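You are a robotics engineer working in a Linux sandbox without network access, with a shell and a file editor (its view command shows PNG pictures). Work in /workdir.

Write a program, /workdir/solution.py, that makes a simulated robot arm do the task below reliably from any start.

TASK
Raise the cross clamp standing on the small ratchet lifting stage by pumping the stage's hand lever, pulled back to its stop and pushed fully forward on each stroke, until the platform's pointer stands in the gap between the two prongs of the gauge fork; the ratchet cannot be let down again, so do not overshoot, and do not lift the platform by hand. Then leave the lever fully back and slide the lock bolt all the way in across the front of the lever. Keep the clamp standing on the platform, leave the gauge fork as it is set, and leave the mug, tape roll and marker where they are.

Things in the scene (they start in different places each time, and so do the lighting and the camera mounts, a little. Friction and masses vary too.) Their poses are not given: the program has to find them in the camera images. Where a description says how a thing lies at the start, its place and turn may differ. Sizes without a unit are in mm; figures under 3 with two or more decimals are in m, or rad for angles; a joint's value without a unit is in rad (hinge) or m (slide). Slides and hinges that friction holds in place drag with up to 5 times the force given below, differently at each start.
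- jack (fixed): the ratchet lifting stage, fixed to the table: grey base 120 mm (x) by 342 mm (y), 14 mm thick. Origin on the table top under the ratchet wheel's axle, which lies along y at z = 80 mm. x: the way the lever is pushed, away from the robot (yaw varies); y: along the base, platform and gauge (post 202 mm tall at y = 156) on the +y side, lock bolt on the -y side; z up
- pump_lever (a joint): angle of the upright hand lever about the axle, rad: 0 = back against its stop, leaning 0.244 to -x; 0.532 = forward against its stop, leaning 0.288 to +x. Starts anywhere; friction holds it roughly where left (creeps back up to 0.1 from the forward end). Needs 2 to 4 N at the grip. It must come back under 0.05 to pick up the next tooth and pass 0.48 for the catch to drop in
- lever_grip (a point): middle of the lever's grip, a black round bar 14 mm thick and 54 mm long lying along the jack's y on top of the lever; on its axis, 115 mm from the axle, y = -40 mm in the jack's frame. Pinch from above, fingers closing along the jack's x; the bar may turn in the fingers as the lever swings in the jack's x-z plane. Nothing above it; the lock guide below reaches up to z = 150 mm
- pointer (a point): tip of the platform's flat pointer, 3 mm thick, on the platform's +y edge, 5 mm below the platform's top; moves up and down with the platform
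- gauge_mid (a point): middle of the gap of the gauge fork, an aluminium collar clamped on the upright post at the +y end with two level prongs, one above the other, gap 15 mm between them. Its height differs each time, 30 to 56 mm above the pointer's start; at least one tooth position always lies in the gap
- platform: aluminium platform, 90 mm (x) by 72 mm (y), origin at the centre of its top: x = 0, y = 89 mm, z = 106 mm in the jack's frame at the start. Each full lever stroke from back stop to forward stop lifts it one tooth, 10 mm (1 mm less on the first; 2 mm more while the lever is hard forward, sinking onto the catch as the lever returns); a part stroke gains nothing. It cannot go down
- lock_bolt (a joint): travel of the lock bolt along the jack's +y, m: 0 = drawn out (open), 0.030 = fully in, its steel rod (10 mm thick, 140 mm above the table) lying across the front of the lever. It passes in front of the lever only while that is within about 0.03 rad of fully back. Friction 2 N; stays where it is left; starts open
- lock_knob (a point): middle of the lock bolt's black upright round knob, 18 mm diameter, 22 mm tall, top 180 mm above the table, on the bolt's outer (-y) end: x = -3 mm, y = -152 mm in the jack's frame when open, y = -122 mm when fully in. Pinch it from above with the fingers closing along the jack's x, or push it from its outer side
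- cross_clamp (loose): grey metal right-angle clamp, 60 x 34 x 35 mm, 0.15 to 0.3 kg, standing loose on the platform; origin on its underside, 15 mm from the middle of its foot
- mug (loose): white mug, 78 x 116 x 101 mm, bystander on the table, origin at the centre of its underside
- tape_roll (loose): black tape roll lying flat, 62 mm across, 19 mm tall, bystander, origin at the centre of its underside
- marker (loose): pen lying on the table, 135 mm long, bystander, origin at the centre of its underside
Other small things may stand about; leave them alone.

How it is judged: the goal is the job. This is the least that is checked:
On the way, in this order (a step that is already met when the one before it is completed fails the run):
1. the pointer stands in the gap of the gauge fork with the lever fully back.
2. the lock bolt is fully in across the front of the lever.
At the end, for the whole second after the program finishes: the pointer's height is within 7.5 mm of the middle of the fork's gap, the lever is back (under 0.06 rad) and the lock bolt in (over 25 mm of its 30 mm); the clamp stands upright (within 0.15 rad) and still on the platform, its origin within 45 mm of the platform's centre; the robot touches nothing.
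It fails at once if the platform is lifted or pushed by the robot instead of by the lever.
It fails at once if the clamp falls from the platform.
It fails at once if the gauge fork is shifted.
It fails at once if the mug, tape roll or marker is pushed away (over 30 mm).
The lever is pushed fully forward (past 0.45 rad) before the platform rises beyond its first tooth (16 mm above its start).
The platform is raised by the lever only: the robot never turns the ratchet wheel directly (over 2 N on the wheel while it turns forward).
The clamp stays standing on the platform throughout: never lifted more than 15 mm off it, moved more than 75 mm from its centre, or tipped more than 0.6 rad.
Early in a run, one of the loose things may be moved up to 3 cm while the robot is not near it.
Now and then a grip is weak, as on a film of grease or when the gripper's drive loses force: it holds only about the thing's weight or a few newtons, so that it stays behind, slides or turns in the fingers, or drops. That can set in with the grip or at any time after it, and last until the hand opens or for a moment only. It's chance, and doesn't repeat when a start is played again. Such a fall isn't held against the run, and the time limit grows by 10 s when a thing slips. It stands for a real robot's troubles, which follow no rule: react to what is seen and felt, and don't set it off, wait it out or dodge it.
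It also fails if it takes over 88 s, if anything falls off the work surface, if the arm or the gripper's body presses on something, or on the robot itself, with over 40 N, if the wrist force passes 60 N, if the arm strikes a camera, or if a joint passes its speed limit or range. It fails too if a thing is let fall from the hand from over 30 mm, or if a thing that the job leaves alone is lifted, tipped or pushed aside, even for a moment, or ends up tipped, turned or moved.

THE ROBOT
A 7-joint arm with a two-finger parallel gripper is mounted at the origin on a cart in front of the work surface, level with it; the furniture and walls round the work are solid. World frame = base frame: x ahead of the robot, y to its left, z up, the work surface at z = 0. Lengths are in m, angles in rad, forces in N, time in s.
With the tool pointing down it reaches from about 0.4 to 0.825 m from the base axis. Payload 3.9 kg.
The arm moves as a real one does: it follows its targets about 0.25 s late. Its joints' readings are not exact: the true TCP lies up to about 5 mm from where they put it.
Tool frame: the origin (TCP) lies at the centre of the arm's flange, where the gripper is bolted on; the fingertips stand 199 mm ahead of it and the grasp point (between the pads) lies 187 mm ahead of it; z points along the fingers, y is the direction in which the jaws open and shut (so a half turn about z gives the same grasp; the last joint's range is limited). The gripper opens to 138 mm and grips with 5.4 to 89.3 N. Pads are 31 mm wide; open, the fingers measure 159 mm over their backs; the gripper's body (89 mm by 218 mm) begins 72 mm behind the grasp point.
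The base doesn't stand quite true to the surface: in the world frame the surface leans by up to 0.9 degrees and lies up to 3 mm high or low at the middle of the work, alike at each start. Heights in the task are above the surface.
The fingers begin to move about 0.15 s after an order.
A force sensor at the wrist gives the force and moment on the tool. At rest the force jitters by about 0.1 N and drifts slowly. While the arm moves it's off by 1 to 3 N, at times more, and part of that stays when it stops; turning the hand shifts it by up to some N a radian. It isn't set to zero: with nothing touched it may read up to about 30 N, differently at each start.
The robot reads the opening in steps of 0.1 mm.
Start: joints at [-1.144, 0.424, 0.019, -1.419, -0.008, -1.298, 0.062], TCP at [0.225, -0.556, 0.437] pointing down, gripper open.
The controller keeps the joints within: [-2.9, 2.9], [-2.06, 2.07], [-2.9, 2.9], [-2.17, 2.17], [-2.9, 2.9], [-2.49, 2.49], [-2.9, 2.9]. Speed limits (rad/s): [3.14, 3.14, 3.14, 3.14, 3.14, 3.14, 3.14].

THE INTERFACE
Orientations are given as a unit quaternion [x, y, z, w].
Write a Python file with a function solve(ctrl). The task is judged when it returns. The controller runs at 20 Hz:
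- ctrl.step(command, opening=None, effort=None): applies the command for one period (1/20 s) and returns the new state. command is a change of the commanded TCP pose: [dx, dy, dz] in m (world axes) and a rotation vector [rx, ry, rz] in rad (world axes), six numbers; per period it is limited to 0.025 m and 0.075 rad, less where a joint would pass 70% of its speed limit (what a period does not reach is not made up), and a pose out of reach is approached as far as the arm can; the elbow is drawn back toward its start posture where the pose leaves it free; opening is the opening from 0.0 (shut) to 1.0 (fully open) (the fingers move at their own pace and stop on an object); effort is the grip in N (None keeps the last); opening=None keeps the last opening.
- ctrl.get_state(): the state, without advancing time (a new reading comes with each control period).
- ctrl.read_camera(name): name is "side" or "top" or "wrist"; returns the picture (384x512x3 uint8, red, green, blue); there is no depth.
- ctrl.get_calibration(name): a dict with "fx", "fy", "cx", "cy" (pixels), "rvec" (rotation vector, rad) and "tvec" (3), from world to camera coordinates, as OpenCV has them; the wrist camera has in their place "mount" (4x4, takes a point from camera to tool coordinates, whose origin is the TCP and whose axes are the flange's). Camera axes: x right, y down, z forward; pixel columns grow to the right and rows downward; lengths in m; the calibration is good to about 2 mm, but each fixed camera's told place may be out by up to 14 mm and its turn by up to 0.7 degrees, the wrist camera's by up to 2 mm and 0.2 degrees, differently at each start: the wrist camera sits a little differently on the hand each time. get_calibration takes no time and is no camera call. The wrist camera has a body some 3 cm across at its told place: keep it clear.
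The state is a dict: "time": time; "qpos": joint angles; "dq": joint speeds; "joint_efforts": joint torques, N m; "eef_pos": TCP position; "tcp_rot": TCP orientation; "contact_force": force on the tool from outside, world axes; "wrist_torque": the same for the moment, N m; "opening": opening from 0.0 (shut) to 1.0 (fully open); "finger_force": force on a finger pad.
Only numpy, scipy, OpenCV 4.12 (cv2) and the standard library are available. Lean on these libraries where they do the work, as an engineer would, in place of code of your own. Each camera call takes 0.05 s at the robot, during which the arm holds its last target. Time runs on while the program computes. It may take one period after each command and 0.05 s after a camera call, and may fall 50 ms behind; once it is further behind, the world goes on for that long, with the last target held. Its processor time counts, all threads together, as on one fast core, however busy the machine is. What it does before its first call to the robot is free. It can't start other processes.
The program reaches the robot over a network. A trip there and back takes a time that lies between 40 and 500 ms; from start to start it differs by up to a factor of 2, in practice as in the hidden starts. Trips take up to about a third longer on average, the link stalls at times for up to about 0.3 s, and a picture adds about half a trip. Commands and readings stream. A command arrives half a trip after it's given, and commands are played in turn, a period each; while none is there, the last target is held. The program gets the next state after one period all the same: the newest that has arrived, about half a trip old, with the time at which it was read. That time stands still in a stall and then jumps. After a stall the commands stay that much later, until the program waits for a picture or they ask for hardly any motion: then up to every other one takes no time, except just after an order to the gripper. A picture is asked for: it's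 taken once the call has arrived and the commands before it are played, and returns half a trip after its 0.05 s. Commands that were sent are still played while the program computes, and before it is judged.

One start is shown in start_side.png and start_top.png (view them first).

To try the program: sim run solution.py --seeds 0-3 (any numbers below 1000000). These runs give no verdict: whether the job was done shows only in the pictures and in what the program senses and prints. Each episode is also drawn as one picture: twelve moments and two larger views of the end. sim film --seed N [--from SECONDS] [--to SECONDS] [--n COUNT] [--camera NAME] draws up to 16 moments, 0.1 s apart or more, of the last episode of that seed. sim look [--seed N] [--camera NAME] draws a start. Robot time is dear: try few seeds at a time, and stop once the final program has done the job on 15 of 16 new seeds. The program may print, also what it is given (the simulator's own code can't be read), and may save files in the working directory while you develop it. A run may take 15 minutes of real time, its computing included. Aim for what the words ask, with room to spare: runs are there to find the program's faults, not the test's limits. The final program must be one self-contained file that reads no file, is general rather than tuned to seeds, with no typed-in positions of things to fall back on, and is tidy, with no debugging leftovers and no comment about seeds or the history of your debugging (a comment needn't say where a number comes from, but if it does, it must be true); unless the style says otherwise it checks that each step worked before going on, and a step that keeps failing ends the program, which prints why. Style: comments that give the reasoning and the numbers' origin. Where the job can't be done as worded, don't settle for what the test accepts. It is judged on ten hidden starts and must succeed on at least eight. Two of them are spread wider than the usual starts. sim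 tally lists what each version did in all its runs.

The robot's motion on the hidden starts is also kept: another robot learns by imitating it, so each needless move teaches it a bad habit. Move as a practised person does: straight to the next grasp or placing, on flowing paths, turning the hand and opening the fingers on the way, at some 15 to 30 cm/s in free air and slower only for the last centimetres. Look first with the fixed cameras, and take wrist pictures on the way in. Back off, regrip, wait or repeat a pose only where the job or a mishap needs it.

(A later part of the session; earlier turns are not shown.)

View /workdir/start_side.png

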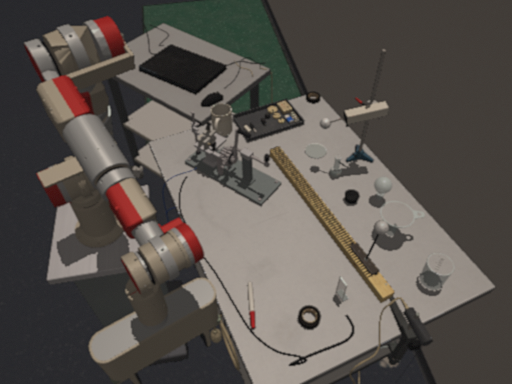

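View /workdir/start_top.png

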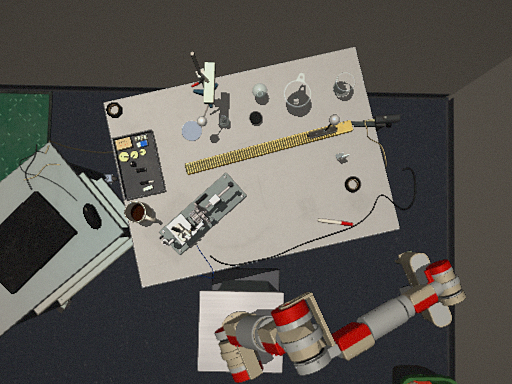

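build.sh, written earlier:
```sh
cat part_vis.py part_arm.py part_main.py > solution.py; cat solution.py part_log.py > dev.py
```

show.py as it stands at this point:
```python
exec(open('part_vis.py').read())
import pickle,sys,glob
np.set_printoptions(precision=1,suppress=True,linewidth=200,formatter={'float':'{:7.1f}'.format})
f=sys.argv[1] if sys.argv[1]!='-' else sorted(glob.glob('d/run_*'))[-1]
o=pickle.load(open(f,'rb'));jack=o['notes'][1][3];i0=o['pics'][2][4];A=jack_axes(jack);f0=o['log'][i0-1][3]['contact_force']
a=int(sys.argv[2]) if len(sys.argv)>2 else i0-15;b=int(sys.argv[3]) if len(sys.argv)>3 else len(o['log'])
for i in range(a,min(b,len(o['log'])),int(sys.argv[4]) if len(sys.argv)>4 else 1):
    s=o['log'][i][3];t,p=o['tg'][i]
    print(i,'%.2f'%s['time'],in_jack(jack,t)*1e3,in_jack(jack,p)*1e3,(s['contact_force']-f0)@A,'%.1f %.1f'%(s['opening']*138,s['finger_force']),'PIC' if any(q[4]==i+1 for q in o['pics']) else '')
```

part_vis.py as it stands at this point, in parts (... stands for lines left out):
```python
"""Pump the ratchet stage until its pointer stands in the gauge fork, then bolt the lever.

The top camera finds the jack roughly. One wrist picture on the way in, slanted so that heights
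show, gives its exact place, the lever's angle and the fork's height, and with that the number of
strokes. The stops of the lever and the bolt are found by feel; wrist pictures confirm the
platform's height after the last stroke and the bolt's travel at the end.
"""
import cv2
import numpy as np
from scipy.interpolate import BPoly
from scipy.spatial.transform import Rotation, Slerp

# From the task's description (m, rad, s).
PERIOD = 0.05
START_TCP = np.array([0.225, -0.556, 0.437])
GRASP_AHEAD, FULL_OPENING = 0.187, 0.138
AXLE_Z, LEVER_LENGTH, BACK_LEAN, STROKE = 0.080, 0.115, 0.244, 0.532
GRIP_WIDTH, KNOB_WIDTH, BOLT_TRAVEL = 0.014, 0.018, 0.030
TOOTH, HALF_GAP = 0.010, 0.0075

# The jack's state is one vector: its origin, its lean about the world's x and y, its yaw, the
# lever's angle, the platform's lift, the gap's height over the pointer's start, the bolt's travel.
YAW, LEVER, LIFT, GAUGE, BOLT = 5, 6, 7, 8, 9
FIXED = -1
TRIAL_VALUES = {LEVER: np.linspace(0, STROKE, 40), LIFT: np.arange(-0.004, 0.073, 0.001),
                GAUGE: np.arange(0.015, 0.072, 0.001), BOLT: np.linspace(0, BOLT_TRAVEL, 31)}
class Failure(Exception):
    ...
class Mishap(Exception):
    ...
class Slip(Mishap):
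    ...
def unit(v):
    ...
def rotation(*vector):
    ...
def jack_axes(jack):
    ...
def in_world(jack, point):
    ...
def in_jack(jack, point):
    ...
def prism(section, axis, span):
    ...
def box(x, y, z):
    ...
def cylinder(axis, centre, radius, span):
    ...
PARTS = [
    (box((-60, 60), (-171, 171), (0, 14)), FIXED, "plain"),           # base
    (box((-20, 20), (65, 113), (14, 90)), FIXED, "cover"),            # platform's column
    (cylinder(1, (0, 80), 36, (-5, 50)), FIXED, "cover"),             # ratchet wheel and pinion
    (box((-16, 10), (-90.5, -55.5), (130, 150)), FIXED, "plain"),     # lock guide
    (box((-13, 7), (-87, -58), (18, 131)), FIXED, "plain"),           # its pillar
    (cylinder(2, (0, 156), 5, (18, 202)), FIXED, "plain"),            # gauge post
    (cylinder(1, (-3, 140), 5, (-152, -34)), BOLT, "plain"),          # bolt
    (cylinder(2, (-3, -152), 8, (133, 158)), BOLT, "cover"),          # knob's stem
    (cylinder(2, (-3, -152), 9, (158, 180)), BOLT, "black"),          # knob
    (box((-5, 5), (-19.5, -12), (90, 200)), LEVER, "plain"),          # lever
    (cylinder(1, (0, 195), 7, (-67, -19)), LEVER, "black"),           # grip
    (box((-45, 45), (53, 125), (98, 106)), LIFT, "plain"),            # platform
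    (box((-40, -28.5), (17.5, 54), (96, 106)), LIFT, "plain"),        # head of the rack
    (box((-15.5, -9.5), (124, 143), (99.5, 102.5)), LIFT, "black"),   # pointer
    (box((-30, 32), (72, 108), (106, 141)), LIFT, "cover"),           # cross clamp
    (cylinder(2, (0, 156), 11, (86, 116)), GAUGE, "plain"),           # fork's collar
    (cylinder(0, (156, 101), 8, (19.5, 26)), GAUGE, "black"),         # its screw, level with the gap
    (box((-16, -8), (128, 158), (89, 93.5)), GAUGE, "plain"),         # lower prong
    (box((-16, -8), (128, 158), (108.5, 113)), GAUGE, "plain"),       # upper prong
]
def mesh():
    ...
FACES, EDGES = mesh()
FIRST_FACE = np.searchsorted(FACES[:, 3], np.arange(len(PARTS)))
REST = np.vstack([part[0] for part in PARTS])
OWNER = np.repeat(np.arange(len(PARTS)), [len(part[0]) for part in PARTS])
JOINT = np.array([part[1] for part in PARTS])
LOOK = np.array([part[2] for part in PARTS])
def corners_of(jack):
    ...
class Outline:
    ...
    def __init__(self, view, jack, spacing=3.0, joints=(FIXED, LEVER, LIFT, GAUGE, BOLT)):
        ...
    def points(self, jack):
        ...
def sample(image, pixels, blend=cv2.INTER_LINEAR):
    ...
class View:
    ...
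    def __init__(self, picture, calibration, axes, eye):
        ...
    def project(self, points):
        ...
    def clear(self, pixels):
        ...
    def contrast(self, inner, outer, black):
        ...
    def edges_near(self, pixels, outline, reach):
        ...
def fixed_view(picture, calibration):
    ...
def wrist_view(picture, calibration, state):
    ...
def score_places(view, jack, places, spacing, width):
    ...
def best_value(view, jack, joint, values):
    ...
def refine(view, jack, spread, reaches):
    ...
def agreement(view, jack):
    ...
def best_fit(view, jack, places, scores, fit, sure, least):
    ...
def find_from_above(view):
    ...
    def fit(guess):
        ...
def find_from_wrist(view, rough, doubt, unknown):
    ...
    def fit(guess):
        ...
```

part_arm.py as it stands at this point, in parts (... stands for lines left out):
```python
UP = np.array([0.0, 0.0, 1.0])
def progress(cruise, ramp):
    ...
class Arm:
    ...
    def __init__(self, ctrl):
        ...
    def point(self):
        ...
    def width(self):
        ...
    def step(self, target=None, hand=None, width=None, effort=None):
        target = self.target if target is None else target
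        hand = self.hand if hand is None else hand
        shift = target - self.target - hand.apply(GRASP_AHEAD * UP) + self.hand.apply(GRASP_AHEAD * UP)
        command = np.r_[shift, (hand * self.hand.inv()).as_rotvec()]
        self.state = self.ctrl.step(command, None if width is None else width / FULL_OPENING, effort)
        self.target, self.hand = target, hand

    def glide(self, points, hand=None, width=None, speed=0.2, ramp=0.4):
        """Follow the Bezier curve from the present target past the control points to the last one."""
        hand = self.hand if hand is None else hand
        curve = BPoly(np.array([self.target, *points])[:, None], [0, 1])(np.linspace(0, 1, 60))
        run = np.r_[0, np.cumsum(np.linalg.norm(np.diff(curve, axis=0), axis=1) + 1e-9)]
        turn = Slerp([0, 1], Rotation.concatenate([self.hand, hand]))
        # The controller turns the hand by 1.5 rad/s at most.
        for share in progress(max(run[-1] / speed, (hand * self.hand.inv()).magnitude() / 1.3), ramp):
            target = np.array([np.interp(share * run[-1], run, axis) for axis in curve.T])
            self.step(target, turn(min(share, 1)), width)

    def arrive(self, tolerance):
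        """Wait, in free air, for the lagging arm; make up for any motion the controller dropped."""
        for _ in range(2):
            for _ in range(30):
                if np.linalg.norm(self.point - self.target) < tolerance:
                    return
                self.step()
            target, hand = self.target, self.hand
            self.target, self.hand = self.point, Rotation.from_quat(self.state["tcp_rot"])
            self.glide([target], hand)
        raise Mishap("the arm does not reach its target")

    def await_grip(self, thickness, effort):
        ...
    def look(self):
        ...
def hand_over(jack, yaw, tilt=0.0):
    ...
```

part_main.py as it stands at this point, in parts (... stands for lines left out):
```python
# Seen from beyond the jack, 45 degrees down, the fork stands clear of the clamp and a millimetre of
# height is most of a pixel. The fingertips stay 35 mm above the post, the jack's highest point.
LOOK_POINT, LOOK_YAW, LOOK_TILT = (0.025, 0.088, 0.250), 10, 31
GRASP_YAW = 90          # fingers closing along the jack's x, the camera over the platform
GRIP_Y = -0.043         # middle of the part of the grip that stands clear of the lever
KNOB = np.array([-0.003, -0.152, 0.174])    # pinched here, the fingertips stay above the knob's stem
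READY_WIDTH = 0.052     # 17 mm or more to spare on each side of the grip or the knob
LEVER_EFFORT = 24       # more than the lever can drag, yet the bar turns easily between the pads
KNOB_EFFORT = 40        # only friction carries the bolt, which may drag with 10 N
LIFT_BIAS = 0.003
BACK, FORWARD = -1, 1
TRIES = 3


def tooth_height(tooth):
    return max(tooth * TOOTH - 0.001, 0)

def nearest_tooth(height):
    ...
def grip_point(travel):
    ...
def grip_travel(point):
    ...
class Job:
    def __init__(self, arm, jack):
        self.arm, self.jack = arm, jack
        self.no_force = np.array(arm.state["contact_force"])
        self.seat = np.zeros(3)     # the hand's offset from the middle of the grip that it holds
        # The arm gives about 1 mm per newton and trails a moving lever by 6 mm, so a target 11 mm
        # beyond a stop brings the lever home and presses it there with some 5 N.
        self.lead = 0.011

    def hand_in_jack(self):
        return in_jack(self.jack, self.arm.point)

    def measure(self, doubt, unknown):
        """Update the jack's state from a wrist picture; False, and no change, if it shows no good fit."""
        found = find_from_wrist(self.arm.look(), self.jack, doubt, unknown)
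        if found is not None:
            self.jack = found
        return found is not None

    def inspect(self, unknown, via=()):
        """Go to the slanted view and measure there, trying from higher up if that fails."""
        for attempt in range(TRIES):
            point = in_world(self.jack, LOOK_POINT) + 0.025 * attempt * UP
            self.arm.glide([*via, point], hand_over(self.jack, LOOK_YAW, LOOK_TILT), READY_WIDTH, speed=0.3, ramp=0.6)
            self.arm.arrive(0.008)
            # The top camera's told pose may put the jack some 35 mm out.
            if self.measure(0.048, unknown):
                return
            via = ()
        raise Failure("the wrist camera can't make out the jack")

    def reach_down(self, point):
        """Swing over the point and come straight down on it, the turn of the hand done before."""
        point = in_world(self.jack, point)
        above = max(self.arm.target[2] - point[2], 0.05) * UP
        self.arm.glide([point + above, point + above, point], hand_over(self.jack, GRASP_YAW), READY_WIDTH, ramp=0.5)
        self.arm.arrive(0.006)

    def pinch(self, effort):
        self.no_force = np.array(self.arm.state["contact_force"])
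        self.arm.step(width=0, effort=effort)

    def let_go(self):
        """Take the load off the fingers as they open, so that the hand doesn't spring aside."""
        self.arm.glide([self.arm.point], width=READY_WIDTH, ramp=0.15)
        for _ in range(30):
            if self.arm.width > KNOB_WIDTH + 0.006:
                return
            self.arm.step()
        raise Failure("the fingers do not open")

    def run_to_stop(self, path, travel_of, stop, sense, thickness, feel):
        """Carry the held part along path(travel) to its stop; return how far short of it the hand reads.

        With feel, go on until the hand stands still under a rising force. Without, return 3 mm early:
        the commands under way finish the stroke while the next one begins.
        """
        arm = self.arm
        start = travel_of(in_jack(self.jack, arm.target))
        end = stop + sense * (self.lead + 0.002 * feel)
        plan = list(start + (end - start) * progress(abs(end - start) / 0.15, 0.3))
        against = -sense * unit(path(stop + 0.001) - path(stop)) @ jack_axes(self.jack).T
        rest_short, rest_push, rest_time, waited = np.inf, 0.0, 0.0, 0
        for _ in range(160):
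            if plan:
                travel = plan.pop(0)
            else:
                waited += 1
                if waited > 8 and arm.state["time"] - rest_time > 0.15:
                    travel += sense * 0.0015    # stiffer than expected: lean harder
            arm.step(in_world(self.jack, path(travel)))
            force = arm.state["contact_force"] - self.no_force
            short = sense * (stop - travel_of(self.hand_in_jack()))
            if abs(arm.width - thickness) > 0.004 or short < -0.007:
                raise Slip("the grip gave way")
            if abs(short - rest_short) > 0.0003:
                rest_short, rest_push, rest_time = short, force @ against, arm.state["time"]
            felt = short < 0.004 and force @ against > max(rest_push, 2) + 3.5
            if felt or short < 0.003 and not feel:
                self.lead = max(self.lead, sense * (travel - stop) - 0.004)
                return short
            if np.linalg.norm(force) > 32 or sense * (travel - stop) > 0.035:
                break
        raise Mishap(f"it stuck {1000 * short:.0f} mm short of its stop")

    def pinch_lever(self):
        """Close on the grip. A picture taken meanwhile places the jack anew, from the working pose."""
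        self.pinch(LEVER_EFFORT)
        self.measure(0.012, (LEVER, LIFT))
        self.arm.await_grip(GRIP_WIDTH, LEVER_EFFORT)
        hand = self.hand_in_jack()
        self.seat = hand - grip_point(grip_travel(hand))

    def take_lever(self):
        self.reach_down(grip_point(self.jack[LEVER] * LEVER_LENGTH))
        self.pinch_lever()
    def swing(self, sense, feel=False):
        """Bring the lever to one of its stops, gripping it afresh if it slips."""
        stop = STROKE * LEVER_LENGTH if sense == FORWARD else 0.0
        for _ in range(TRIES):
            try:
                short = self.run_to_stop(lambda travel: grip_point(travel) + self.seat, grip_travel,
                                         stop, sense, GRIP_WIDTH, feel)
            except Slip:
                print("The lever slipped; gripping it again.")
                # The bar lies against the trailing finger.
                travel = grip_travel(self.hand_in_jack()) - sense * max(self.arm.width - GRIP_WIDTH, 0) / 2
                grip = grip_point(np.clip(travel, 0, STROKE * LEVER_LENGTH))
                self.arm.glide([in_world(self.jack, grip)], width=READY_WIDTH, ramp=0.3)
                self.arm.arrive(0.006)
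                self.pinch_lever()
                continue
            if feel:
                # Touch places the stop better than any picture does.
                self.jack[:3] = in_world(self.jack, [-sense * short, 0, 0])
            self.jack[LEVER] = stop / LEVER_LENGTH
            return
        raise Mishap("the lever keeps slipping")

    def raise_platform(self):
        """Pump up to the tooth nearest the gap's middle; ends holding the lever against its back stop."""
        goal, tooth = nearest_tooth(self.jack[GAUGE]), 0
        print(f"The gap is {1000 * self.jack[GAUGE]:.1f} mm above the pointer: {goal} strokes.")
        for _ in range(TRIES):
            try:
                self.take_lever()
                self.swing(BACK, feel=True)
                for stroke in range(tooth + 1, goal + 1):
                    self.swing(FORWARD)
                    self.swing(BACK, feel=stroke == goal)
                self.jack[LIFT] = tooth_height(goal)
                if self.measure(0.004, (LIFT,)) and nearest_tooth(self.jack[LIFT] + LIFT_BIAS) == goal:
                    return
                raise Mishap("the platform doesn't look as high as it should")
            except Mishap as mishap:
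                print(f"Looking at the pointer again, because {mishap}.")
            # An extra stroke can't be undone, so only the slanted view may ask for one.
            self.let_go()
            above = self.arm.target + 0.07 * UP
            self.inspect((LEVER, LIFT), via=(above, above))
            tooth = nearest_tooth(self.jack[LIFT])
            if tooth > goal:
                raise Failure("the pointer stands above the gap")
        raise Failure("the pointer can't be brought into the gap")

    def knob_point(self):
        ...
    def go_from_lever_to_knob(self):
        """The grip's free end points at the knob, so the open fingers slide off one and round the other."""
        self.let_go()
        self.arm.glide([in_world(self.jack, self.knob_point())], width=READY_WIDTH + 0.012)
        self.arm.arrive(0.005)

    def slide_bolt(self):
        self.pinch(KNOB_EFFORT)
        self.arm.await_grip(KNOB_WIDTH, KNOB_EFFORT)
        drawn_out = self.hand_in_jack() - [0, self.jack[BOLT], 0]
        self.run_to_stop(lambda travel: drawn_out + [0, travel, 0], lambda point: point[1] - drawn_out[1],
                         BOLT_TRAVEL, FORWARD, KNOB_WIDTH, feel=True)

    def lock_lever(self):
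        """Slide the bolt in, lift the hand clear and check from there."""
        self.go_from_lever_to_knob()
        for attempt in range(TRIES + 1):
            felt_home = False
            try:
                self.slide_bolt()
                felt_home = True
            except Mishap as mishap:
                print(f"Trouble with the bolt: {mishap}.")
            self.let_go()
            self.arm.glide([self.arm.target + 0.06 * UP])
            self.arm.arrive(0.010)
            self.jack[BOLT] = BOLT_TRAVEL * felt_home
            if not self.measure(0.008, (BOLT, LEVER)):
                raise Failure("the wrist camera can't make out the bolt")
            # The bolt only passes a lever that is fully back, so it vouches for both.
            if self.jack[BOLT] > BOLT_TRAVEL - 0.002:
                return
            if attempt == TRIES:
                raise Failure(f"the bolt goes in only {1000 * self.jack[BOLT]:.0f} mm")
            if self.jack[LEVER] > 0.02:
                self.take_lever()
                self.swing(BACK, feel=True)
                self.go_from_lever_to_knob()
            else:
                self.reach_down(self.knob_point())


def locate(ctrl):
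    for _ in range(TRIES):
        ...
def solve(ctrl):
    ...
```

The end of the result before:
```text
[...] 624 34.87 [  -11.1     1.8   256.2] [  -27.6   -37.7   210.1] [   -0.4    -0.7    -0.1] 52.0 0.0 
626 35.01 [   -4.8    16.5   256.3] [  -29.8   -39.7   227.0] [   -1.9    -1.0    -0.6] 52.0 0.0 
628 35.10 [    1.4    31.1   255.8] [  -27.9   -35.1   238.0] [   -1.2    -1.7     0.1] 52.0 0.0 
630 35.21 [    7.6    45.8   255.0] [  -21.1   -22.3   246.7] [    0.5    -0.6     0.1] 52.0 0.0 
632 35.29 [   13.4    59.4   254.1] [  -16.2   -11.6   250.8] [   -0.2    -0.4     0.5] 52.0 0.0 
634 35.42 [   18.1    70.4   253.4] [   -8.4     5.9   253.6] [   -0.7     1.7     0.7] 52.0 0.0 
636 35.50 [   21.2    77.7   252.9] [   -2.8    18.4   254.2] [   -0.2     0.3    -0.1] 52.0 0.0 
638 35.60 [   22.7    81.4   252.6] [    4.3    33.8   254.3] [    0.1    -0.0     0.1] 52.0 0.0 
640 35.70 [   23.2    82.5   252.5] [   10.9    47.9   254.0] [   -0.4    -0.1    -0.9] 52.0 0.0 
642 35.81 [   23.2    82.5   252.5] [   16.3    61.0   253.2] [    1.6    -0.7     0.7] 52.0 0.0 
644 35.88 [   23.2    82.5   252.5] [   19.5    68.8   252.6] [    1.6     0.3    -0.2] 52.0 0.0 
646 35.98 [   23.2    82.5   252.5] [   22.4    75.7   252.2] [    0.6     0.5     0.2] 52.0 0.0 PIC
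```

```bash
cd /workdir; cat > pics.py <<'E'
exec(open('solution.py').read());exec(open('dbg.py').read())
import pickle,glob,sys
f=sys.argv[1] if sys.argv[1]!='-' else sorted(glob.glob('d/run_*'))[-1]
o=pickle.load(open(f,'rb'));W=[p for p in o['pics'] if p[0]=='wrist'];T=[]
for k in map(int,sys.argv[2].split(',')):
    n,p,c,s,i=W[k];T.append(draw(wrist_view(p,c,s),p,o['notes'][k][3],2)[:620])
if len(T)%2:T.append(T[0]*0)
cv2.imwrite('z.png',cv2.vconcat([cv2.hconcat(T[i:i+2]) for i in range(0,len(T),2)]))
E
python3 pics.py - 1,5,6,7
```

View /workdir/z.png

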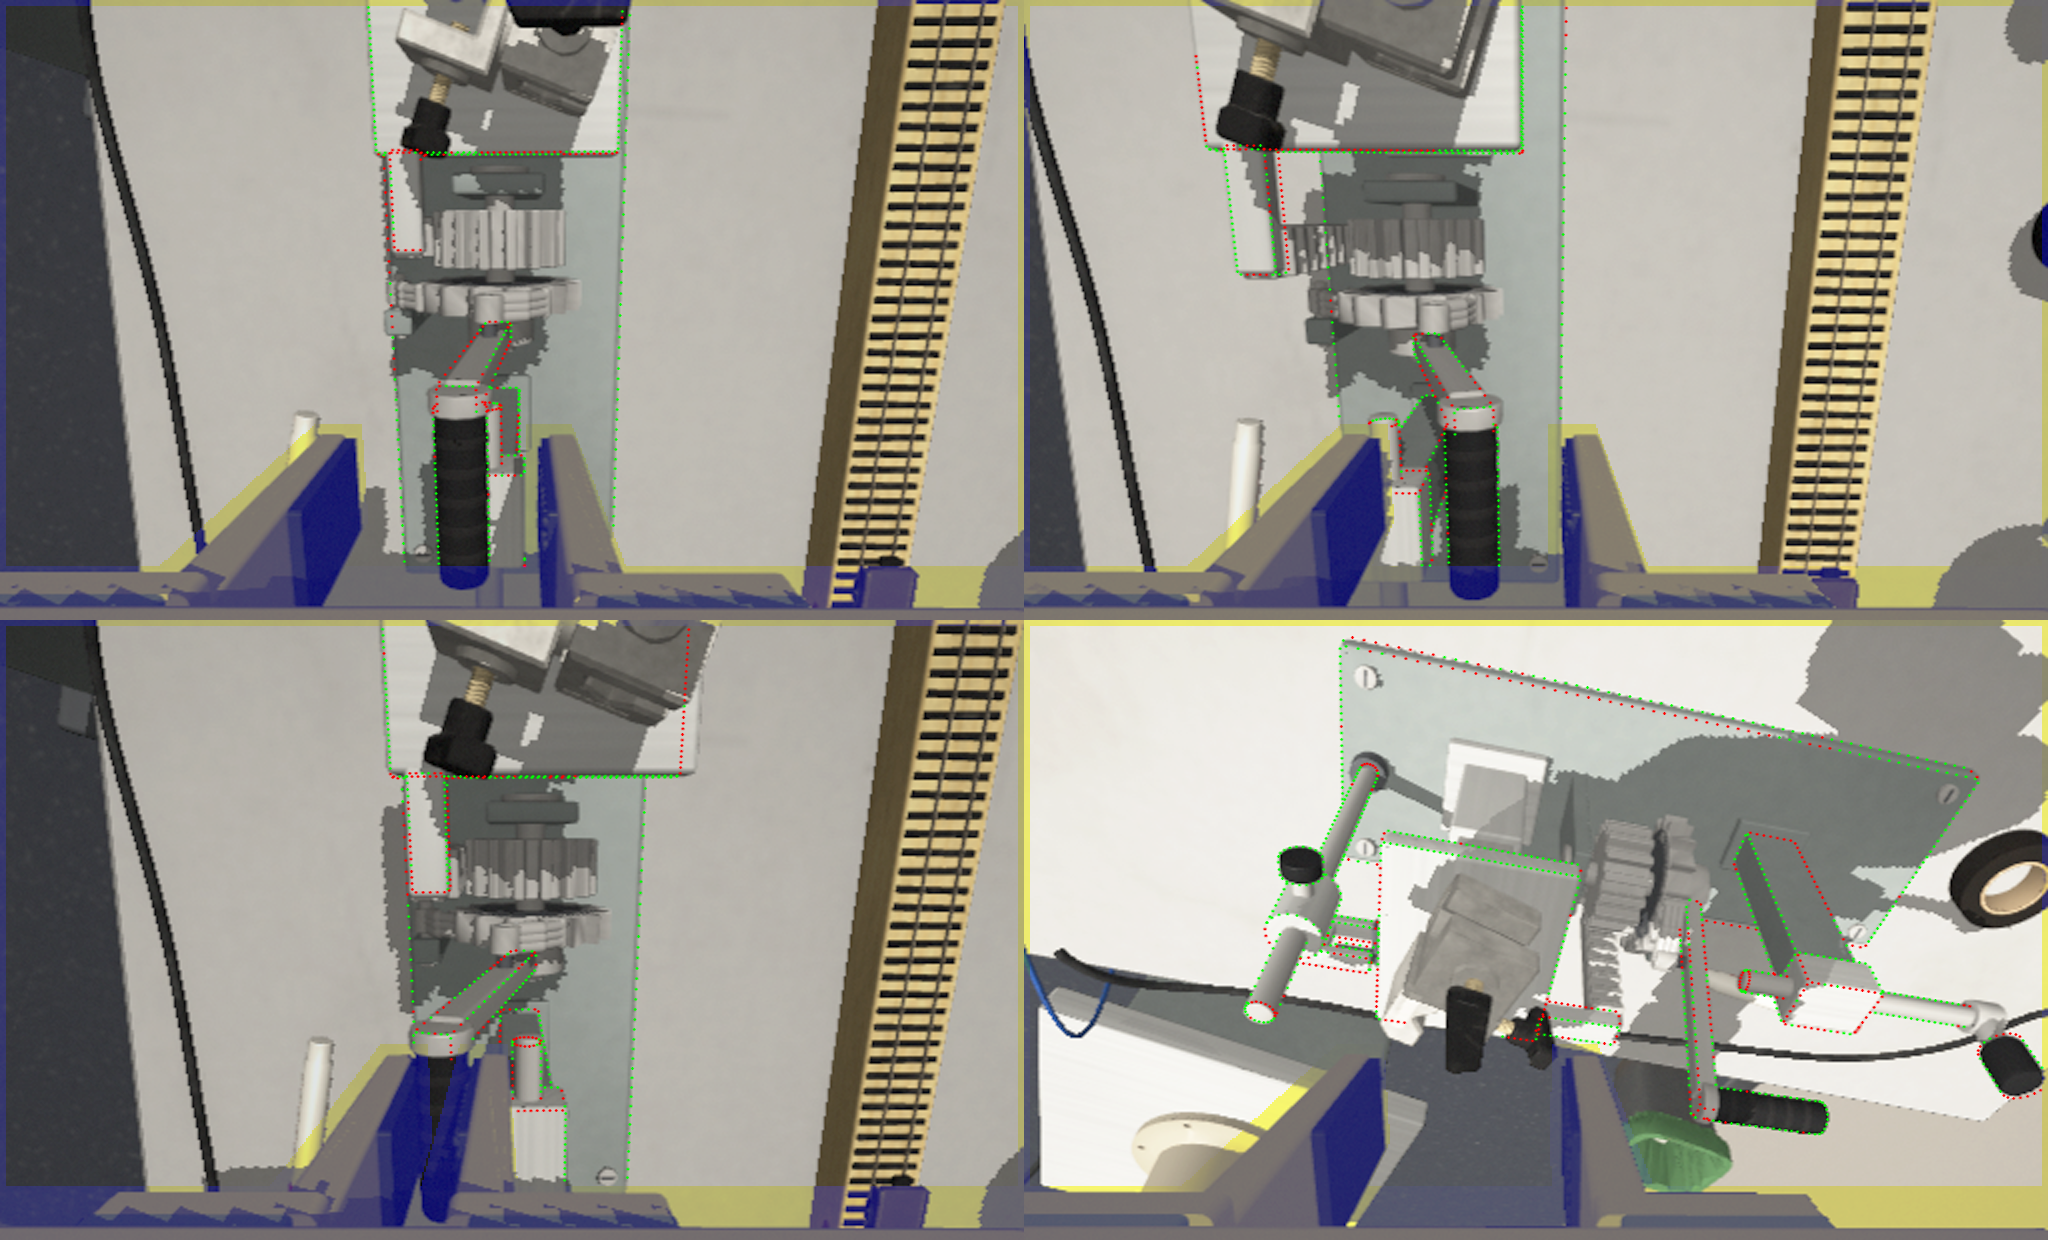

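```bash
cd /workdir; python3 - <<'E'
import re
s=open('part_vis.py').read()
s=s.replace("from scipy.interpolate import BPoly\n","")
s=s.replace("platform's height after the last stroke","platform's height on the last stroke")
s=s.replace("TOOTH, HALF_GAP = 0.010, 0.0075","TOOTH, OVER_TRAVEL = 0.010, 0.002")
open('part_vis.py','w').write(s)
s=open('part_arm.py').read()
a=s.index("    def glide(");b=s.index("    def arrive(")
s=s[:a]+'''    def glide(self, point, hand=None, width=None, speed=0.2, ramp=0.4, arch=False):
        """Move smoothly to a point; with arch, leave straight upwards or come in straight from above."""
        start, shift, hand = self.target, point - self.target, self.hand if hand is None else hand
        turn = Slerp([0, 1], Rotation.concatenate([self.hand, hand]))
        # The controller turns the hand by 1.5 rad/s at most.
        level = height = progress(max(np.linalg.norm(shift) / speed, (hand * self.hand.inv()).magnitude() / 1.3), ramp)
        if arch:
            height = progress(abs(shift[2]) / speed, 0.45)
            first, last = (height, level) if shift[2] > 0 else (level, height)
            count = max(len(level) + 7, len(height))    # a third of a second is vertical only
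            first, last = np.r_[first, np.ones(count - len(first))], np.r_[np.zeros(count - len(last)), last]
            height, level = (first, last) if shift[2] > 0 else (last, first)
        for across, up in zip(level, height):
            self.step(start + shift * [across, across, up], turn(min(across, 1)), width)

'''+s[b:]
s=s.replace("self.glide([target], hand)","self.glide(target, hand)")
open('part_arm.py','w').write(s)

s=open('part_main.py').read()
s=s.replace("LIFT_BIAS = 0.003\n","").replace("LEVER_EFFORT = 24 ","LEVER_EFFORT = 20 ")
a=s.index("        # The arm gives about");b=s.index("    def hand_in_jack")
s=s[:a]+"        self.drag = USUAL_DRAG\n\n"+s[b:]
s=s.replace("BACK, FORWARD = -1, 1","USUAL_DRAG = 6.0        # N, assumed until a stroke has shown better\nBACK, FORWARD = -1, 1")
s=s.replace("def inspect(self, unknown, via=()):","def inspect(self, unknown, arch=False):")
s=s.replace("self.arm.glide([*via, point], hand_over(self.jack, LOOK_YAW, LOOK_TILT), READY_WIDTH, speed=0.3, ramp=0.6)","self.arm.glide(point, hand_over(self.jack, LOOK_YAW, LOOK_TILT), READY_WIDTH, 0.3, 0.6, arch)")
s=s.replace("            via = ()\n","")
a=s.index('        """Swing over the point');b=s.index("    def pinch(self")
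s=s[:a]+'''        self.arm.glide(in_world(self.jack, point), hand_over(self.jack, GRASP_YAW), READY_WIDTH, ramp=0.55, arch=True)
        self.arm.arrive(0.007)

'''+s[b:]
a=s.index("    def let_go");b=s.index("    def pinch_lever")
s=s[:a]+'''    def let_go(self):
        """Take the load off before the fingers open, so that the hand doesn't spring aside."""
        self.arm.glide(self.arm.point, ramp=0.15)
        for _ in range(30):
            self.arm.step(width=READY_WIDTH)
            if self.arm.width > KNOB_WIDTH + 0.002:
                return
        raise Failure("the fingers do not open")

    def run_to_stop(self, path, travel_of, stop, sense, thickness, feel):
        """Carry the held part along path(travel) to its stop; return how far short of it the hand reads.

        With feel, go on until the hand stands still against the stop. Without, return 3 mm early:
        the commands under way finish the stroke while the next one begins.
        """
        arm = self.arm
        # The arm gives about 1 mm per newton, so the target must lead by the drag; 5 mm more
        # overcome the friction of its own joints and press the part lightly against the stop.
        start, end = travel_of(in_jack(self.jack, arm.target)), stop + sense * (0.001 * self.drag + 0.005)
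        plan = list(start + (end - start) * progress(abs(end - start) / 0.15, 0.3))
        against = -sense * unit(path(stop + 0.001) - path(stop)) @ jack_axes(self.jack).T
        rest_short, rest_push, rest_time, drags = np.inf, 0.0, 0.0, []
        last_time = arm.state["time"] + len(plan) * PERIOD + 0.4    # the lagging arm has had its time by then
        for _ in range(160):
            if plan:
                travel = plan.pop(0)
            elif arm.state["time"] > max(last_time, rest_time + 0.2):
                travel += sense * 0.001     # stiffer than expected: lean harder
            arm.step(in_world(self.jack, path(travel)))
            force = arm.state["contact_force"] - self.no_force
            short, push = sense * (stop - travel_of(self.hand_in_jack())), force @ against
            if abs(arm.width - thickness) > 0.004 or short < -0.007:
                raise Slip("the grip gave way")
            if abs(short - rest_short) > 0.0003:
                rest_short, rest_push, rest_time = short, push, arm.state["time"]
                if push > 0 and 0.002 < short < 0.020:
                    drags.append(push)
            # Standing still where the stop should be is enough; a little before, the force must rise too.
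            standing = arm.state["time"] > rest_time + 0.1 and push > 3
            felt = standing and (short < 0.0015 or short < 0.0045 and push > max(rest_push, 2) + 3.5)
            if felt or short < 0.003 and not feel:
                if drags:
                    self.drag = np.clip(np.median(drags), 4, 18)
                return short
            if np.linalg.norm(force) > 40 or sense * (travel - stop) > 0.030:
                break
        raise Mishap(f"it stuck {1000 * short:.0f} mm short of its stop")

'''+s[b:]
s=s.replace("self.arm.glide([in_world(self.jack, grip)],","self.arm.glide(in_world(self.jack, grip),")
s=s.replace("self.measure(0.012, (LEVER, LIFT))","self.measure(0.012, (LEVER,))")
a=s.index("                self.take_lever()\n                self.swing(BACK, feel=True)\n                for");b=s.index("            except Mishap as mishap:\n                print(f\"Looking")
s=s[:a]+'''                self.take_lever()
                for stroke in range(tooth + 1, goal + 1):
                    self.swing(BACK, feel=stroke == tooth + 1)
                    self.swing(FORWARD, feel=stroke == goal)
                    self.jack[LIFT] = tooth_height(stroke)
                if tooth < goal:
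                    self.confirm_height(goal)
                self.swing(BACK, feel=True)
                return
'''+s[b:]
s=s.replace('''    def raise_platform''','''    def confirm_height(self, tooth):
        """From the forward stop the camera sees the rack's head askew, so that its height shows."""
        self.jack[LIFT] += OVER_TRAVEL
        if not self.measure(0.004, (LIFT,)) or nearest_tooth(self.jack[LIFT] - OVER_TRAVEL) != tooth:
            raise Mishap("the platform doesn't look as high as it should")
        self.jack[LIFT] = tooth_height(tooth)

    def raise_platform''')
s=s.replace('''            above = self.arm.target + 0.07 * UP
            self.inspect((LEVER, LIFT), via=(above, above))''','''            self.inspect((LEVER, LIFT), arch=True)''')
s=s.replace("self.arm.glide([in_world(self.jack, self.knob_point())],","self.arm.glide(in_world(self.jack, self.knob_point()),")
s=s.replace("self.arm.glide([self.arm.target + 0.06 * UP])","self.arm.glide(self.arm.target + 0.06 * UP)")
s=s.replace('''        drawn_out = self.hand''','''        self.drag = USUAL_DRAG
        drawn_out = self.hand''')
open('part_main.py','w').write(s)
E
cat >> part_log.py <<'E'
_rs = Job.run_to_stop
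def _run(self, *a, **k):
    t = self.arm.state['time']; r = _rs(self, *a, **k)
    print('    run %.1f-%.1f short %.1f drag %.1f' % (t, self.arm.state['time'], r * 1000, self.drag)); return r
Job.run_to_stop = _run
E
sh build.sh; sim run dev.py --seeds 3; python3 show.py - 60 200 2;  python3 show.py - 0 1000 2 | tail -75
```

```text
seed 3: ran (27.68 s, 0.63 s of it while the program computed)
  peaks (forces smoothed over 0.04 s; joint_speed as a share of its limit): {'wrist_N': 18.97, 'joint_speed': 0.49}
  printed:
      t=3.4 True [575.1, -88.0, -3.7, 6.5, 1.5, 267.8, 352.9, 0.0, 53.0, 0.0]
    The gap is 53.0 mm above the pointer: 5 strokes.
      t=6.1 True [575.6, -85.2, -5.8, 2.7, -0.9, 272.8, 355.6, 0.0, 53.0, 0.0]
        run 6.3-7.4 short 0.3 drag 5.1
        run 7.4-8.7 short 2.6 drag 6.5
        run 8.7-9.9 short 1.2 drag 4.0
        run 9.9-11.2 short -0.4 drag 7.1
        run 11.2-12.3 short 0.9 drag 4.6
        run 12.3-13.6 short 2.6 drag 6.3
        run 13.6-14.7 short 0.6 drag 4.7
        run 14.7-16.1 short 1.9 drag 6.4
        run 16.1-17.2 short 1.8 drag 5.1
        run 17.2-18.7 short -0.4 drag 6.4
      t=18.9 True [576.5, -85.8, -4.0, 1.6, -4.0, 270.8, 532.0, 51.5, 53.0, 0.0]
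        run 18.9-20.6 short 0.3 drag 4.0
        run 23.2-24.4 short 0.2 drag 5.4
      t=26.3 True [576.0, -86.3, -0.6, 22.2, 6.7, 268.6, -4.3, 49.0, 53.0, 31.5]
    Done: the pointer stands in the gap and the lever is bolted.
    /workdir/d/run_2191431.pkl
seed 3 drawn, picture: /workdir/pics/film_5_3.png
1 run
60 3.60 [   20.5    71.9   255.6] [   19.1    68.7   256.3] [   -0.2     0.4     0.5] 52.0 0.0 
62 3.71 [   20.3    70.1   255.6] [   19.0    68.0   256.2] [   -0.4     0.6     0.2] 52.0 0.0 
64 3.79 [   20.0    65.6   255.6] [   19.2    68.5   256.1] [    0.2     0.4     0.2] 52.0 0.0 
66 3.91 [   19.4    58.4   255.6] [   19.0    69.3   256.1] [   -0.4     0.8     0.8] 52.0 0.0 
68 4.00 [   18.7    48.9   255.7] [   21.6    69.4   254.6] [   -0.0    -0.4     1.2] 52.0 0.0 
70 4.12 [   17.9    38.7   255.7] [   23.8    69.5   251.9] [    0.2    -0.1     0.3] 52.0 0.0 
72 4.22 [   17.1    28.4   255.7] [   25.1    67.3   251.5] [    1.9     0.6     1.2] 52.0 0.0 
74 4.32 [   16.3    18.1   255.7] [   24.2    58.9   251.6] [    0.7     0.2     0.4] 52.0 0.0 
76 4.41 [   15.5     7.8   255.8] [   22.9    48.5   252.1] [    0.5     0.2     0.3] 52.0 0.0 
78 4.51 [   14.7    -2.5   255.8] [   22.2    38.8   252.4] [    0.2     1.1    -0.5] 52.0 0.0 
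80 4.61 [   14.0   -12.8   255.8] [   21.6    27.9   252.9] [    0.4     0.8     0.3] 52.0 0.0 
82 4.71 [   13.2   -23.1   255.8] [   20.7    16.6   253.5] [    0.8     0.4     0.5] 52.0 0.0 
84 4.81 [   12.4   -32.6   254.2] [   19.6     5.8   253.7] [   -0.2     1.0    -1.0] 52.0 0.0 
86 4.91 [   11.9   -39.8   248.7] [   18.1    -5.6   253.9] [    0.1     1.8    -0.6] 52.0 0.0 
88 5.01 [   11.5   -44.3   238.8] [   15.7   -18.4   253.9] [    0.8     0.0     0.6] 52.0 0.0 
90 5.09 [   11.3   -46.1   226.1] [   13.8   -28.9   252.9] [   -0.5    -1.3     0.8] 52.0 0.0 
92 5.22 [   11.3   -46.4   213.3] [   10.4   -43.9   248.0] [   -1.7    -4.5     1.1] 52.0 0.0 
94 5.32 [   11.3   -46.4   203.4] [   10.7   -47.8   240.7] [    0.5    -1.4     0.4] 52.0 0.0 
96 5.42 [   11.3   -46.5   198.0] [   11.9   -49.3   233.7] [    0.0     0.2     1.3] 52.0 0.0 
98 5.50 [   11.3   -46.5   196.3] [   12.2   -50.5   225.8] [    0.1    -0.6     0.2] 52.0 0.0 
100 5.60 [   11.3   -46.5   196.3] [   11.0   -51.2   214.7] [   -0.1    -0.8    -0.1] 52.0 0.0 
102 5.70 [   11.3   -46.5   196.3] [   10.9   -49.6   206.2] [   -0.2     0.7     0.6] 52.0 0.0 
104 5.81 [   11.3   -46.5   196.3] [   11.2   -48.2   201.1] [    0.0    -0.3     0.1] 52.0 0.0 
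106 6.12 [   11.3   -46.5   196.3] [   11.7   -45.2   196.6] [   -0.1    -0.3     0.1] 47.6 0.0 
108 6.22 [   11.3   -46.5   196.3] [   11.9   -44.1   196.1] [   -0.5    -0.1     0.5] 26.7 0.0 
110 6.33 [   11.2   -43.5   196.1] [   12.4   -43.5   196.0] [    0.3    -1.2     0.7] 13.7 20.0 
112 6.43 [    7.5   -43.5   196.4] [   12.4   -43.5   195.9] [    1.5    -0.9     3.1] 13.7 20.0 
114 6.52 [   -3.2   -43.5   196.6] [   12.3   -43.5   195.9] [    2.5    -0.6     4.7] 13.7 20.0 
116 6.63 [  -17.4   -43.5   195.3] [   12.2   -43.5   195.9] [    3.3    -1.2     5.6] 13.7 20.0 
118 6.72 [  -30.3   -43.5   192.6] [   12.2   -43.5   195.9] [    3.7    -1.7     8.2] 13.7 20.0 
120 6.82 [  -37.3   -43.5   190.9] [    8.8   -43.4   196.2] [    5.8    -4.3     6.4] 13.7 20.0 
122 6.92 [  -38.5   -43.5   190.6] [   -1.5   -43.4   196.3] [    5.0    -3.7     9.3] 13.7 20.0 
124 7.03 [  -38.5   -43.5   190.6] [  -14.4   -43.4   194.6] [    3.8    -3.9     8.0] 13.7 20.0 
126 7.13 [  -38.5   -43.5   190.6] [  -24.1   -43.4   192.4] [    3.3    -1.4     4.9] 13.7 20.0 
128 7.23 [  -38.5   -43.5   190.6] [  -27.5   -43.4   191.4] [    8.2    -3.2     5.7] 13.7 20.0 
130 7.32 [  -38.5   -43.5   190.6] [  -27.5   -43.2   191.5] [    9.4    -6.1     3.3] 13.7 20.0 
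132 7.42 [  -38.5   -43.5   190.6] [  -27.5   -43.3   191.5] [   11.3    -5.6     3.5] 13.7 20.0 
134 7.53 [  -37.5   -43.5   190.8] [  -27.6   -43.2   191.5] [   12.1    -6.1     3.5] 13.7 20.0 
136 7.63 [  -30.8   -43.5   192.4] [  -27.6   -43.2   191.5] [   12.9    -6.5     3.1] 13.7 20.0 
138 7.70 [  -18.5   -43.5   195.1] [  -27.6   -43.2   191.5] [   13.2    -6.8     3.0] 13.7 20.0 
140 7.83 [   -4.8   -43.5   196.5] [  -27.6   -43.2   191.5] [   14.7    -8.2     1.8] 13.7 20.0 
142 7.93 [    9.0   -43.5   196.3] [  -27.5   -43.1   191.6] [   10.2    -7.3    -3.7] 13.7 20.0 
144 8.03 [   22.7   -43.5   194.4] [  -27.3   -43.3   191.6] [    2.9    -2.8    -3.4] 13.7 20.0 
146 8.13 [   34.9   -43.5   191.3] [  -25.7   -43.3   192.1] [   -5.0    -1.1    -2.3] 13.7 20.0 
148 8.23 [   41.5   -43.5   189.4] [  -17.6   -43.5   193.7] [   -8.7     4.9     7.4] 13.7 20.0 
150 8.33 [   42.6   -43.5   189.0] [   -4.8   -43.6   194.4] [   -7.5     3.9     9.5] 13.7 20.0 
152 8.43 [   42.6   -43.5   189.0] [    9.8   -43.6   193.2] [   -5.9     0.8     8.4] 13.7 20.0 
154 8.53 [   42.6   -43.5   189.0] [   19.7   -43.6   191.3] [   -4.8     1.2     6.6] 13.7 20.0 
156 8.62 [   42.6   -43.5   189.0] [   26.3   -43.6   189.6] [   -5.5     1.6     4.9] 13.7 20.0 
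158 8.73 [   42.6   -43.5   189.0] [   30.4   -43.6   188.3] [   -5.6     2.2     4.3] 13.7 20.0 
160 8.81 [   41.7   -43.5   189.3] [   31.5   -43.6   187.9] [   -5.7     2.2     4.5] 13.7 20.0 
162 8.93 [   35.1   -43.5   191.3] [   32.5   -43.6   187.7] [   -5.6     2.1     4.0] 13.7 20.0 
164 9.03 [   22.8   -43.5   194.4] [   32.8   -43.6   187.6] [   -5.4     2.4     3.8] 13.7 20.0 
166 9.12 [    9.1   -43.5   196.3] [   32.9   -43.6   187.6] [   -4.7     1.8     2.9] 13.7 20.0 
168 9.22 [   -4.8   -43.5   196.5] [   32.9   -43.6   187.6] [   -4.7     1.5     3.7] 13.7 20.0 
170 9.33 [  -18.5   -43.5   195.1] [   32.5   -43.5   188.0] [    0.1    -1.0    -5.0] 13.7 20.0 
172 9.43 [  -30.9   -43.5   192.4] [   26.5   -43.5   189.8] [    2.0    -2.4    -8.5] 13.7 20.0 
174 9.51 [  -37.6   -43.5   190.7] [   16.9   -43.4   192.2] [    3.9    -3.5    -9.2] 13.7 20.0 
176 9.63 [  -38.7   -43.5   190.5] [    1.2   -43.4   194.3] [    4.1    -2.2    -8.1] 13.7 20.0 
178 9.72 [  -38.7   -43.5   190.5] [   -9.5   -43.4   194.5] [    4.8    -3.3    -6.7] 13.7 20.0 
180 9.83 [  -38.7   -43.5   190.5] [  -20.3   -43.4   193.7] [    4.4    -3.0    -5.9] 13.7 20.0 
182 9.93 [  -38.7   -43.5   190.5] [  -26.3   -43.4   192.8] [    4.7    -3.2    -5.4] 13.7 20.0 
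184 10.03 [  -37.7   -43.5   190.7] [  -27.4   -43.3   192.7] [    8.4    -4.9    -6.4] 13.7 20.0 
186 10.12 [  -30.5   -43.5   192.5] [  -27.4   -43.3   192.7] [   10.1    -5.6    -6.8] 13.7 20.0 
188 10.22 [  -17.1   -43.5   195.3] [  -27.4   -43.3   192.7] [   10.6    -6.4    -6.8] 13.7 20.0 
190 10.32 [   -2.3   -43.5   196.6] [  -27.4   -43.3   192.7] [   11.0    -6.7    -7.4] 13.7 20.0 
192 10.43 [   12.6   -43.5   196.0] [  -27.4   -43.2   192.8] [    9.5    -6.9   -12.3] 13.7 20.0 
194 10.53 [   27.1   -43.5   193.5] [  -27.2   -43.3   192.9] [    2.4    -2.2   -15.1] 13.7 20.0 
196 10.62 [   37.7   -43.5   190.5] [  -23.4   -43.3   193.7] [   -1.1    -3.4   -13.1] 13.7 20.0 
198 10.73 [   41.4   -43.5   189.4] [  -14.1   -43.6   195.6] [   -6.8     2.7    -3.0] 13.7 20.0 
344 18.00 [   42.5   -43.5   189.1] [   -9.0   -43.8   196.8] [   -7.7     4.3    10.9] 13.7 20.0 
346 18.12 [   42.6   -43.5   189.0] [    9.4   -43.8   195.7] [   -6.3     1.1     8.7] 13.7 20.0 
348 18.22 [   42.6   -43.5   189.0] [   19.6   -43.8   193.8] [   -4.3     0.8     8.2] 13.7 20.0 
350 18.32 [   42.6   -43.5   189.0] [   26.7   -43.8   191.9] [   -3.7     1.7     7.1] 13.7 20.0 
352 18.43 [   42.6   -43.5   189.0] [   31.5   -43.8   190.4] [   -5.0     1.2     4.6] 13.7 20.0 
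354 18.52 [   42.6   -43.5   189.0] [   33.2   -43.8   189.7] [   -6.4     1.3     7.0] 13.7 20.0 
356 18.62 [   42.6   -43.5   189.0] [   33.2   -43.8   189.7] [   -7.4     2.8     6.8] 13.7 20.0 
358 19.34 [   42.6   -44.1   190.9] [   33.3   -43.8   189.7] [   -8.4     2.9     7.6] 13.7 20.0 
360 19.45 [   39.2   -44.1   191.9] [   33.3   -43.8   189.7] [   -8.4     2.9     7.5] 13.7 20.0 
362 19.55 [   29.3   -44.0   194.8] [   33.3   -43.8   189.7] [   -7.9     2.7     6.1] 13.7 20.0 
364 19.64 [   15.9   -44.0   197.4] [   33.3   -43.8   189.7] [   -7.4     2.4     5.6] 13.7 20.0 
366 19.75 [    2.1   -44.0   198.5] [   33.2   -43.8   189.8] [   -3.6     1.4     0.8] 13.7 20.0 
368 19.84 [  -11.7   -43.9   197.9] [   31.0   -43.7   190.6] [    0.3    -2.3    -5.2] 13.7 20.0 
370 19.94 [  -25.3   -43.9   195.6] [   23.8   -43.6   192.6] [    1.8    -2.9    -7.8] 13.7 20.0 
372 20.04 [  -35.2   -43.9   193.1] [   11.0   -43.6   195.3] [    2.8    -1.9    -8.1] 13.7 20.0 
374 20.14 [  -38.7   -43.9   192.2] [   -0.9   -43.6   196.5] [    4.0    -3.1    -7.3] 13.7 20.0 
376 20.23 [  -38.8   -43.9   192.2] [  -11.3   -43.6   196.5] [    4.3    -2.5    -4.6] 13.7 20.0 
378 20.32 [  -38.8   -43.9   192.2] [  -19.6   -43.6   195.9] [    4.1    -1.6    -4.3] 13.7 20.0 
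380 20.43 [  -38.8   -43.9   192.2] [  -26.6   -43.6   194.9] [    4.6    -3.0    -4.4] 13.7 20.0 
382 20.53 [  -38.8   -43.9   192.2] [  -27.4   -43.4   194.8] [    8.6    -6.2    -5.1] 13.7 20.0 
384 20.65 [  -38.8   -43.9   192.2] [  -27.4   -43.5   194.8] [   11.1    -5.5    -5.0] 13.7 20.0 
386 20.74 [  -36.7   -43.8   192.7] [  -27.5   -43.5   194.7] [   11.3    -5.6    -4.7] 13.7 20.0 
388 20.85 [  -29.6   -43.6   194.3] [  -27.5   -43.5   194.7] [   11.8    -5.8    -4.8] 13.7 20.0 
390 20.93 [  -27.4   -43.5   194.8] [  -27.5   -43.5   194.7] [   12.0    -5.7    -4.7] 13.7 20.0 
392 21.05 [  -27.4   -43.5   194.8] [  -27.5   -43.5   194.8] [   11.6    -5.7    -5.8] 13.7 20.0 
394 21.14 [  -27.4   -43.5   194.8] [  -27.4   -43.4   194.9] [    9.1    -6.0   -12.5] 13.7 20.0 
396 21.24 [  -27.4   -43.5   194.8] [  -28.2   -43.2   195.4] [    3.6    -1.5    -2.3] 15.8 1.3 
398 21.34 [  -27.4   -43.6   194.7] [  -32.2   -40.9   196.8] [   -0.0     0.1    -1.0] 36.8 0.0 
400 21.43 [  -26.8   -46.3   194.3] [  -29.6   -41.9   197.1] [    0.3    -0.0     0.8] 49.7 0.0 
402 21.52 [  -24.7   -55.4   192.7] [  -28.4   -42.1   196.5] [    0.6     0.2     0.3] 51.6 0.0 
404 21.65 [  -21.3   -70.8   190.1] [  -27.2   -42.8   195.6] [   -0.1     0.0     0.3] 60.8 0.0 
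406 21.74 [  -17.2   -88.9   187.0] [  -26.8   -45.1   194.9] [    0.5     0.4     0.7] 63.5 0.0 
408 21.85 [  -13.1  -107.1   183.8] [  -25.0   -53.7   193.3] [    1.0     0.4     0.9] 64.0 0.0 
410 21.93 [   -9.0  -125.1   180.7] [  -23.0   -63.0   191.8] [   -0.2     0.9     0.7] 64.0 0.0 
412 22.05 [   -5.5  -140.5   178.1] [  -18.4   -82.0   188.4] [    1.0     0.4    -0.9] 64.0 0.0 
414 22.15 [   -3.4  -149.6   176.5] [  -14.7   -99.1   185.4] [   -0.1    -0.9    -0.2] 64.0 0.0 
416 22.24 [   -2.8  -152.4   176.1] [  -11.3  -115.0   182.6] [   -0.6    -0.0     0.2] 64.0 0.0 
418 22.35 [   -2.8  -152.5   176.0] [   -7.7  -132.6   179.5] [   -0.9     1.1     0.7] 64.0 0.0 
420 22.38 [   -2.8  -152.5   176.0] [   -6.5  -137.8   178.7] [   -0.5     0.7    -0.4] 64.0 0.0 
422 22.54 [   -2.8  -152.5   176.0] [   -8.6  -154.8   177.0] [   -1.0    -2.3     0.8] 64.0 0.0 
424 22.65 [   -2.8  -152.5   176.0] [   -4.5  -153.1   176.5] [    0.9     0.1     1.1] 64.0 0.0 
426 22.75 [   -2.8  -152.5   176.0] [   -0.7  -149.4   176.5] [    1.2    -0.2     0.5] 64.0 0.0 
428 22.84 [   -2.8  -152.5   176.0] [    1.4  -147.2   176.4] [    1.1     0.9     0.1] 64.0 0.0 
430 22.95 [   -2.8  -152.5   176.0] [   -0.7  -150.0   176.4] [    0.3    -0.7     1.1] 64.0 0.0 
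432 23.05 [   -2.8  -152.5   176.0] [   -2.1  -151.9   176.4] [    0.4    -0.4     0.4] 62.0 0.0 
434 23.15 [   -2.8  -152.5   176.0] [   -2.9  -153.0   176.4] [    0.3    -0.3     0.2] 41.0 0.0 
436 23.25 [   -2.8  -152.5   176.0] [   -2.9  -153.2   176.4] [    0.4    -0.2     0.3] 17.4 38.9 
438 23.32 [   -2.9  -151.4   176.4] [   -2.9  -153.2   176.3] [    0.3    -0.2     0.7] 17.4 40.0 
440 23.43 [   -2.9  -144.7   176.3] [   -2.9  -153.2   176.3] [    0.2    -0.4     0.4] 17.4 40.0 
442 23.52 [   -2.9  -132.3   176.3] [   -2.9  -153.2   176.3] [    0.2    -0.2     0.7] 17.4 40.0 
444 23.63 [   -2.8  -120.0   176.3] [   -2.9  -153.2   176.3] [    0.2    -0.3     0.9] 17.4 40.0 
446 23.75 [   -2.8  -113.3   176.3] [   -2.9  -153.2   176.3] [    0.2    -0.2     1.0] 17.4 40.0 
448 23.84 [   -2.8  -112.2   176.3] [   -2.9  -153.1   176.3] [    1.1    -1.1     5.4] 17.4 40.0 
450 23.94 [   -2.8  -112.2   176.3] [   -3.0  -149.1   176.4] [    5.2    -6.8    -0.2] 17.4 40.0 
452 24.04 [   -2.8  -112.2   176.3] [   -2.9  -137.3   176.3] [    3.4    -5.2     2.4] 17.4 40.0 
454 24.15 [   -2.8  -112.2   176.3] [   -2.8  -128.7   176.4] [    0.9    -5.5     1.7] 17.4 40.0 
456 24.24 [   -2.8  -112.2   176.3] [   -2.8  -124.8   176.4] [    1.5    -5.1     2.1] 17.4 40.0 
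458 24.35 [   -2.8  -112.2   176.3] [   -2.8  -123.4   176.4] [    2.9    -5.7     1.2] 17.4 40.0 
460 24.45 [   -2.8  -112.2   176.3] [   -2.8  -123.4   176.4] [    3.4    -6.7     0.7] 17.4 40.0 
462 24.55 [   -2.8  -114.3   176.3] [   -2.8  -123.4   176.4] [    3.6    -7.1     0.6] 17.4 40.0 
464 24.64 [   -2.8  -121.3   176.4] [   -2.8  -123.4   176.4] [    3.8    -7.3     0.6] 17.4 40.0 
466 24.75 [   -2.8  -123.4   176.4] [   -2.8  -123.4   176.4] [    3.8    -7.2     0.6] 17.4 40.0 
468 24.84 [   -2.8  -123.4   176.4] [   -2.8  -123.4   176.4] [    4.1    -6.4     0.8] 17.4 40.0 
470 24.93 [   -2.8  -123.4   176.4] [   -2.8  -123.4   176.4] [    2.9    -5.1     1.4] 17.4 40.0 
472 25.04 [   -2.8  -123.4   176.4] [   -3.0  -123.3   176.5] [    4.1    -5.3    -0.2] 18.5 0.0 
474 25.12 [   -2.8  -123.4   176.5] [   -7.1  -119.8   176.7] [   -1.8     2.0    -0.3] 34.3 0.0 
476 25.23 [   -2.8  -123.4   178.8] [   -3.6  -120.7   176.9] [    0.6     0.2     0.0] 50.0 0.0 
478 25.34 [   -2.8  -123.4   186.3] [   -1.4  -120.9   176.9] [    0.0    -0.4     0.4] 51.8 0.0 
480 25.45 [   -2.8  -123.3   199.0] [   -0.4  -120.4   177.0] [    0.1    -0.2     0.2] 52.0 0.0 
482 25.55 [   -2.8  -123.3   213.8] [   -0.7  -120.9   178.4] [    0.6     0.2     0.2] 52.0 0.0 
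484 25.63 [   -2.8  -123.3   226.5] [   -1.9  -122.0   180.8] [    0.1    -0.8     0.2] 52.0 0.0 
486 25.75 [   -2.7  -123.3   234.0] [   -2.8  -122.6   189.2] [   -0.2     0.7    -0.8] 52.0 0.0 
488 25.85 [   -2.7  -123.3   236.3] [   -2.2  -123.3   203.3] [    0.7    -1.4     1.1] 52.0 0.0 
490 25.94 [   -2.7  -123.3   236.4] [   -1.9  -123.4   215.7] [    0.0    -1.1     0.0] 52.0 0.0 
492 26.05 [   -2.7  -123.3   236.4] [   -1.9  -123.2   226.5] [    0.2    -0.4     0.1] 52.0 0.0 PIC
```

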